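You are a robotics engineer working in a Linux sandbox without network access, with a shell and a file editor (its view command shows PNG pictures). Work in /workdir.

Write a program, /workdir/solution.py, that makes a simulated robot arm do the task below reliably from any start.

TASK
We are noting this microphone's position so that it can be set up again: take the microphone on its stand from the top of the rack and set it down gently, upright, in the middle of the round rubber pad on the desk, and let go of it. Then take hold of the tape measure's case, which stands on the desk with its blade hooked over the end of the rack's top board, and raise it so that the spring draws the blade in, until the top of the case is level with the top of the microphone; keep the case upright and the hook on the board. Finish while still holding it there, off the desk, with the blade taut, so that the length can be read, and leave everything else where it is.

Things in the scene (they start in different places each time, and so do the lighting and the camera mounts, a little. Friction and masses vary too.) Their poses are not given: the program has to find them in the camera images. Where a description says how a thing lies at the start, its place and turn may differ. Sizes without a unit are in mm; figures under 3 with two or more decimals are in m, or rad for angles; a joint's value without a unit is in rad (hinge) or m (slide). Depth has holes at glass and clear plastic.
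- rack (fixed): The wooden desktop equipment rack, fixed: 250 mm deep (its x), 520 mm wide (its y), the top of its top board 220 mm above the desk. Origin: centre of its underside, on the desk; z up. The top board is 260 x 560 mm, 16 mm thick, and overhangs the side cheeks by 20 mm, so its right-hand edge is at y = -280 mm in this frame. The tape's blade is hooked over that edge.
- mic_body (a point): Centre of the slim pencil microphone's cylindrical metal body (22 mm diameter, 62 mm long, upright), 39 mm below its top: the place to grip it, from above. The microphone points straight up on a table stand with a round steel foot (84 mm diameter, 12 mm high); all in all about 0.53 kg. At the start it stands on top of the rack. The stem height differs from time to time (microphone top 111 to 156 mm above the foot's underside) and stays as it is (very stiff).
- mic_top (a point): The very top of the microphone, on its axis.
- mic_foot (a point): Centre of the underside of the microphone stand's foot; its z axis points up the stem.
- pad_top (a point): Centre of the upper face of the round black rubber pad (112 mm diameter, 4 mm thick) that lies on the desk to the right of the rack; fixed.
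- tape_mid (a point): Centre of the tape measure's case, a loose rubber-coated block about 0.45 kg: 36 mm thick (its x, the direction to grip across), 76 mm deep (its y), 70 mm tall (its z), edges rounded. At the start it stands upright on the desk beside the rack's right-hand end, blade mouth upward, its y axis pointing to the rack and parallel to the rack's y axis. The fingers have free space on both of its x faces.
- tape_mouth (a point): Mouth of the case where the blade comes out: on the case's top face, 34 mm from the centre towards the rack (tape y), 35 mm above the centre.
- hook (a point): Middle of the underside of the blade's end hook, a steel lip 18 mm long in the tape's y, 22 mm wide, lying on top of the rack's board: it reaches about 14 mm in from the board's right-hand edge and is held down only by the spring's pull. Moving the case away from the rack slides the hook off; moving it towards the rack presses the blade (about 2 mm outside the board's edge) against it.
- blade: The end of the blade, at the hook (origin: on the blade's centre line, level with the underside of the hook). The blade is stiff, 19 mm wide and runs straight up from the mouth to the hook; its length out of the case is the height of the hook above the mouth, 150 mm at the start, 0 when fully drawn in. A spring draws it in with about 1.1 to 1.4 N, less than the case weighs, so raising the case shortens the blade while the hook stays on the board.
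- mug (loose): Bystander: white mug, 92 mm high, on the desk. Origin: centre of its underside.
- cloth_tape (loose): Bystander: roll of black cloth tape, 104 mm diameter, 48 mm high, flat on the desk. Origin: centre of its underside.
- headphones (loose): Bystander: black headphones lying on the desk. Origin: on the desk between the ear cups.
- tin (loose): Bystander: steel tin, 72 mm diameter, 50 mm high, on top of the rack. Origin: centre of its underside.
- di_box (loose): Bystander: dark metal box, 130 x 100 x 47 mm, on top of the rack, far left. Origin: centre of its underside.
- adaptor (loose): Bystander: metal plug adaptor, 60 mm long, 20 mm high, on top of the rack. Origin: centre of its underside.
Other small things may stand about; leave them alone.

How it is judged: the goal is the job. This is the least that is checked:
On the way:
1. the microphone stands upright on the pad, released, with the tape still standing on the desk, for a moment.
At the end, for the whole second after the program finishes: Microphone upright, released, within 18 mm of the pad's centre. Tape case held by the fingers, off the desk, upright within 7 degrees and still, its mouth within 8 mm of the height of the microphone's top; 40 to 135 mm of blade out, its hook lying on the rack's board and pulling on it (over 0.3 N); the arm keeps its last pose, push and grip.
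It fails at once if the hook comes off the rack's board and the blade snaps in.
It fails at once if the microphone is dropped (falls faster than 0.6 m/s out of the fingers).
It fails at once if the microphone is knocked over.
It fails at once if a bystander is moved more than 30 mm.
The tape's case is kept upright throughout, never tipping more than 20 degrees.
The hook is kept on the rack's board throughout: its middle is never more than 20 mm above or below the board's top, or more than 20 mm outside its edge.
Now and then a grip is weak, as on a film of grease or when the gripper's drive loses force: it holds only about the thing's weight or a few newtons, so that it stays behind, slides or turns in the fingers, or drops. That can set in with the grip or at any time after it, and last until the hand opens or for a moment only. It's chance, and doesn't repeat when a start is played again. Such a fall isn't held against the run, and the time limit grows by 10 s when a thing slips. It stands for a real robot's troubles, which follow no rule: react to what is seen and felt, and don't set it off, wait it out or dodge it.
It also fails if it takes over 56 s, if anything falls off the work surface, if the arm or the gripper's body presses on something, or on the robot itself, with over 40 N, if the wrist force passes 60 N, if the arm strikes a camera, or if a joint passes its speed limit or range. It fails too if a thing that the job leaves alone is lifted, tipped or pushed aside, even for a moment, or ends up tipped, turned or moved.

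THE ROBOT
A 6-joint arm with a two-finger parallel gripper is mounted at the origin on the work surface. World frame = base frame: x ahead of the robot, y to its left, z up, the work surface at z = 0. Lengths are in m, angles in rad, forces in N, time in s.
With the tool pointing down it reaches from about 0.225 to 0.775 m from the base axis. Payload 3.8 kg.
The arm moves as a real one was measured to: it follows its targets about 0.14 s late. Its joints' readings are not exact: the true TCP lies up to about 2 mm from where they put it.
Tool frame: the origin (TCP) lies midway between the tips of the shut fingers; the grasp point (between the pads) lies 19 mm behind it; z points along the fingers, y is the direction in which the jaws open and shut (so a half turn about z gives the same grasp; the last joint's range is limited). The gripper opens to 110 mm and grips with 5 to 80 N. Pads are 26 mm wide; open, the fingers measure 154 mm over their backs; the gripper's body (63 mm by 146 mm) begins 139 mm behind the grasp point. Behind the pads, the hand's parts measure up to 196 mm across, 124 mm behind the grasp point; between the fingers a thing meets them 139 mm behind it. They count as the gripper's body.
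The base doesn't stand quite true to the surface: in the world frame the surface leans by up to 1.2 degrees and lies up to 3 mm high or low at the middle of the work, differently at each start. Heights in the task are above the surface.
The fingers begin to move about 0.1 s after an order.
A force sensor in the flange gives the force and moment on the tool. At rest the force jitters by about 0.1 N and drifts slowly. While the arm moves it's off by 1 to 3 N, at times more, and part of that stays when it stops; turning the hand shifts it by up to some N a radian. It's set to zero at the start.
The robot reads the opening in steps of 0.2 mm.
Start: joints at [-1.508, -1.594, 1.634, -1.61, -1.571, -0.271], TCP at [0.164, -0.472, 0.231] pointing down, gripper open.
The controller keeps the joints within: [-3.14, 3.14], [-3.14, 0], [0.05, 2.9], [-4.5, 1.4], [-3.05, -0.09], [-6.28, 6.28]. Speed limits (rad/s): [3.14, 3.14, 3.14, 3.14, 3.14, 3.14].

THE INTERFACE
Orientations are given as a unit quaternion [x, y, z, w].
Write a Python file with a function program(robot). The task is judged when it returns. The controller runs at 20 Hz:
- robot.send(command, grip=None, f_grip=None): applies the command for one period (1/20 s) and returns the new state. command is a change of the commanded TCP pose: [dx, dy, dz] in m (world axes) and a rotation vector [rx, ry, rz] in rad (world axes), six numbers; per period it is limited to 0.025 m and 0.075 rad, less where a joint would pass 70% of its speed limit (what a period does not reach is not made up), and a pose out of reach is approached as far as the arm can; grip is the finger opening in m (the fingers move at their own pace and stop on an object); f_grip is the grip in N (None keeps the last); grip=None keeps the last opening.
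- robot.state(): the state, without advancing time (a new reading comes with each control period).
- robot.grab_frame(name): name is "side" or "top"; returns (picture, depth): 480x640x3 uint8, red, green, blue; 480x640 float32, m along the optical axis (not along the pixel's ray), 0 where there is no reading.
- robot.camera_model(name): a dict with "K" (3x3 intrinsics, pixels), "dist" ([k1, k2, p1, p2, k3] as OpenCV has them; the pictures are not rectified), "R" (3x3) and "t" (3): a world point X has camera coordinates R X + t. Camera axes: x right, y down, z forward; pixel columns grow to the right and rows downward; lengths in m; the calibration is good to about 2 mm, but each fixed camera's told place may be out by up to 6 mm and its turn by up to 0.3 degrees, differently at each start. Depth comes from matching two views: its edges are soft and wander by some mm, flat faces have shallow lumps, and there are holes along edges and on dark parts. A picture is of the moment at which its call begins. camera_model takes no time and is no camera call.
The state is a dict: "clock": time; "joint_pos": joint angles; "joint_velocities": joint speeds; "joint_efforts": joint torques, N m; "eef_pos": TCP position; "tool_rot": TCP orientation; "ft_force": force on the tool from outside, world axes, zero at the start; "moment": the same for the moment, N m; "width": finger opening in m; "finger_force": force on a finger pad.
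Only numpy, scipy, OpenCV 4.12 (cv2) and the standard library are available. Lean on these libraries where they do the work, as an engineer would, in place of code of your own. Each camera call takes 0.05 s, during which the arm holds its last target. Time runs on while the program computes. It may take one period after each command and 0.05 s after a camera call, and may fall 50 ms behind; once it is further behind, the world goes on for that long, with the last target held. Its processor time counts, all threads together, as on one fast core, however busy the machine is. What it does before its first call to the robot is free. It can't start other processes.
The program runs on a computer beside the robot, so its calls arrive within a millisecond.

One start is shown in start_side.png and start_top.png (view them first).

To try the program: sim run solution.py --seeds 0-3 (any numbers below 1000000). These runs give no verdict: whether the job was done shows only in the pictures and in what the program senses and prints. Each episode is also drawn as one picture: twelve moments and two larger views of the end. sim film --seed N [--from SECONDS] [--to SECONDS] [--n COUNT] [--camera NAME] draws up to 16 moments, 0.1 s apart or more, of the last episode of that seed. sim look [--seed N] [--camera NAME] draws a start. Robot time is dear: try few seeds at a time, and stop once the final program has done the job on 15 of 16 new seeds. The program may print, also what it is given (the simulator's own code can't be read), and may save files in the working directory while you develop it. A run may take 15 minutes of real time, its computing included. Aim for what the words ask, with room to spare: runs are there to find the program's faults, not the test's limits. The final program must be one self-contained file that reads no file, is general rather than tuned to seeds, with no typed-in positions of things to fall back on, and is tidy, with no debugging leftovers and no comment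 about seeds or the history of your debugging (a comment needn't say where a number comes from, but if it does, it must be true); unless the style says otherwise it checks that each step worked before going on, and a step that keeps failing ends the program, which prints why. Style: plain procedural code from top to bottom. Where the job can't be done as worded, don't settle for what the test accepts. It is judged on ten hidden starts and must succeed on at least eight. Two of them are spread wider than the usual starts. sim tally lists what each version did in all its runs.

View /workdir/start_side.png

View /workdir/start_top.png

```bash
cd /workdir; ls -la; sim --help; sim run --help; nproc; python3 -c "import matplotlib; print(matplotlib.__version__)"
```

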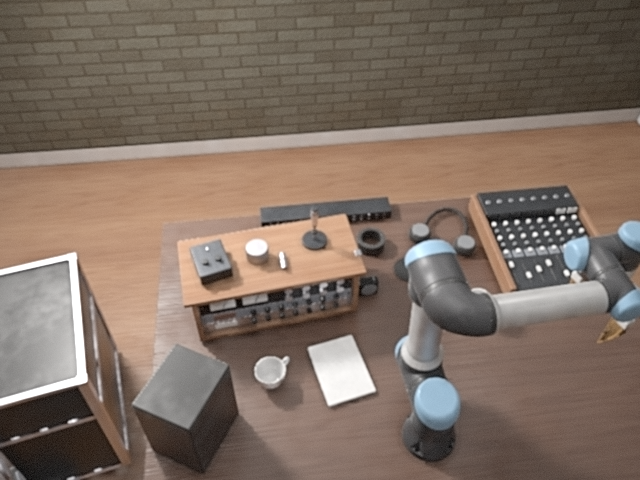

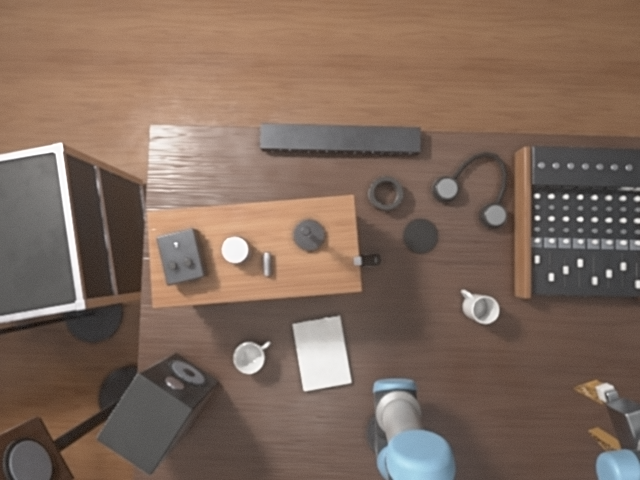

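```text
total 812
drwxr-xr-x  3 agent agent   4096 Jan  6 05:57 .
drwxr-xr-x 23 root  root    4096 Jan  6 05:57 ..
drwxr-xr-x  2 agent agent   4096 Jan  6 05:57 pics
-rw-r--r--  1 agent agent 423409 Jan  1  1970 start_side.png
-rw-r--r--  1 agent agent 391053 Jan  1  1970 start_top.png
usage: sim [-h] {run,look,film,tally} ...

positional arguments:
  {run,look,film,tally}

options:
  -h, --help            show this help message and exit
usage: sim run [-h] [--seeds SEEDS] [--film] program

positional arguments:
  program

options:
  -h, --help     show this help message and exit
  --seeds SEEDS
  --film
4
Traceback (most recent call last):
  File "<string>", line 1, in <module>
    import matplotlib; print(matplotlib.__version__)
    ^^^^^^^^^^^^^^^^^
ModuleNotFoundError: No module named 'matplotlib'
```

```bash
cd /workdir; mkdir -p data; cat > grab.py <<'E'
import numpy as np, pickle, time, os
def program(robot):
    d={'state':robot.state()}
    for c in ('top','side'):
        d[c+'_m']=robot.camera_model(c)
        d[c]=[robot.grab_frame(c) for _ in range(6)]
    n=len(os.listdir('data'))
    pickle.dump(d,open('data/g%d.pkl'%n,'wb'))
    print(n,d['state'],d['top_m'],d['side_m'])
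E
time sim run grab.py --seeds 0-0; ls data pics; sim look --help; sim film --help
```

```text
seed 0: ran (1.9 s)
  peaks (forces smoothed over 0.04 s; joint_speed as a share of its limit): {'wrist_N': 0.03, 'joint_speed': 0.0}
  printed:
    0 {'clock': 0.0, 'joint_pos': array([-1.508304, -1.594296,  1.6338  , -1.610304, -1.5708  , -0.271308]), 'joint_velocities': array([ 4.99282595e-04, -2.43375823e-05, -2.00083133e-03,  8.37843588e-04,
           -1.30879997e-03, -1.92255966e-04]), 'joint_efforts': array([-1.56662671e-01, -2.27938663e+01, -2.46012258e+01, -2.88104773e+00,
           -9.91728926e-03,  1.35336526e-02]), 'eef_pos': array([ 0.1638207 , -0.47240024,  0.23110148]), 'tool_rot': array([ 5.79812060e-01,  8.14750253e-01, -2.58320425e-06, -2.70691084e-07]), 'ft_force': array([0., 0., 0.]), 'moment': array([-3.37365866e-05, -4.74684552e-04,  2.87141622e-04]), 'finger_force': 0.0, 'width': 0.110532} {'K': array([[436.47335852,   0.        , 327.69111209],
           [  0.        , 436.47335852, 241.44556635],
           [  0.        ,   0.        ,   1.        ]]), 'dist': array([-0.01360425,  0.        ,  0.        ,  0.        ,  0.        ]), 'R': array([[ 0.01110128, -0.99986703, -0.01194478],
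           [-0.99717601, -0.01018252, -0.0744065 ],
           [ 0.07427497,  0.01273706, -0.99715645]]), 't': array([0.19399507, 0.5970857 , 1.33342202])} {'K': array([[608.79209555,   0.        , 328.92416553],
           [  0.        , 608.79209555, 235.13280779],
           [  0.        ,   0.        ,   1.        ]]), 'dist': array([0.04666051, 0.        , 0.        , 0.        , 0.        ]), 'R': array([[-0.15249638, -0.98813835, -0.01809546],
           [-0.73293492,  0.12535637, -0.66864952],
           [ 0.66298662, -0.08870384, -0.7433575 ]]), 't': array([0.28701006, 0.54418004, 1.79897428])}
1 run
data:
g0.pkl

pics:
usage: sim look [-h] [--seed SEED] [--camera CAMERA]

options:
  -h, --help       show this help message and exit
  --seed SEED
  --camera CAMERA
usage: sim film [-h] [--seed SEED] [--from START] [--to STOP] [--n N]
                [--camera CAMERA]

options:
  -h, --help       show this help message and exit
  --seed SEED
  --from START
  --to STOP
  --n N
  --camera CAMERA

real	0m14.395s
user	0m0.048s
sys	0m0.017s
```

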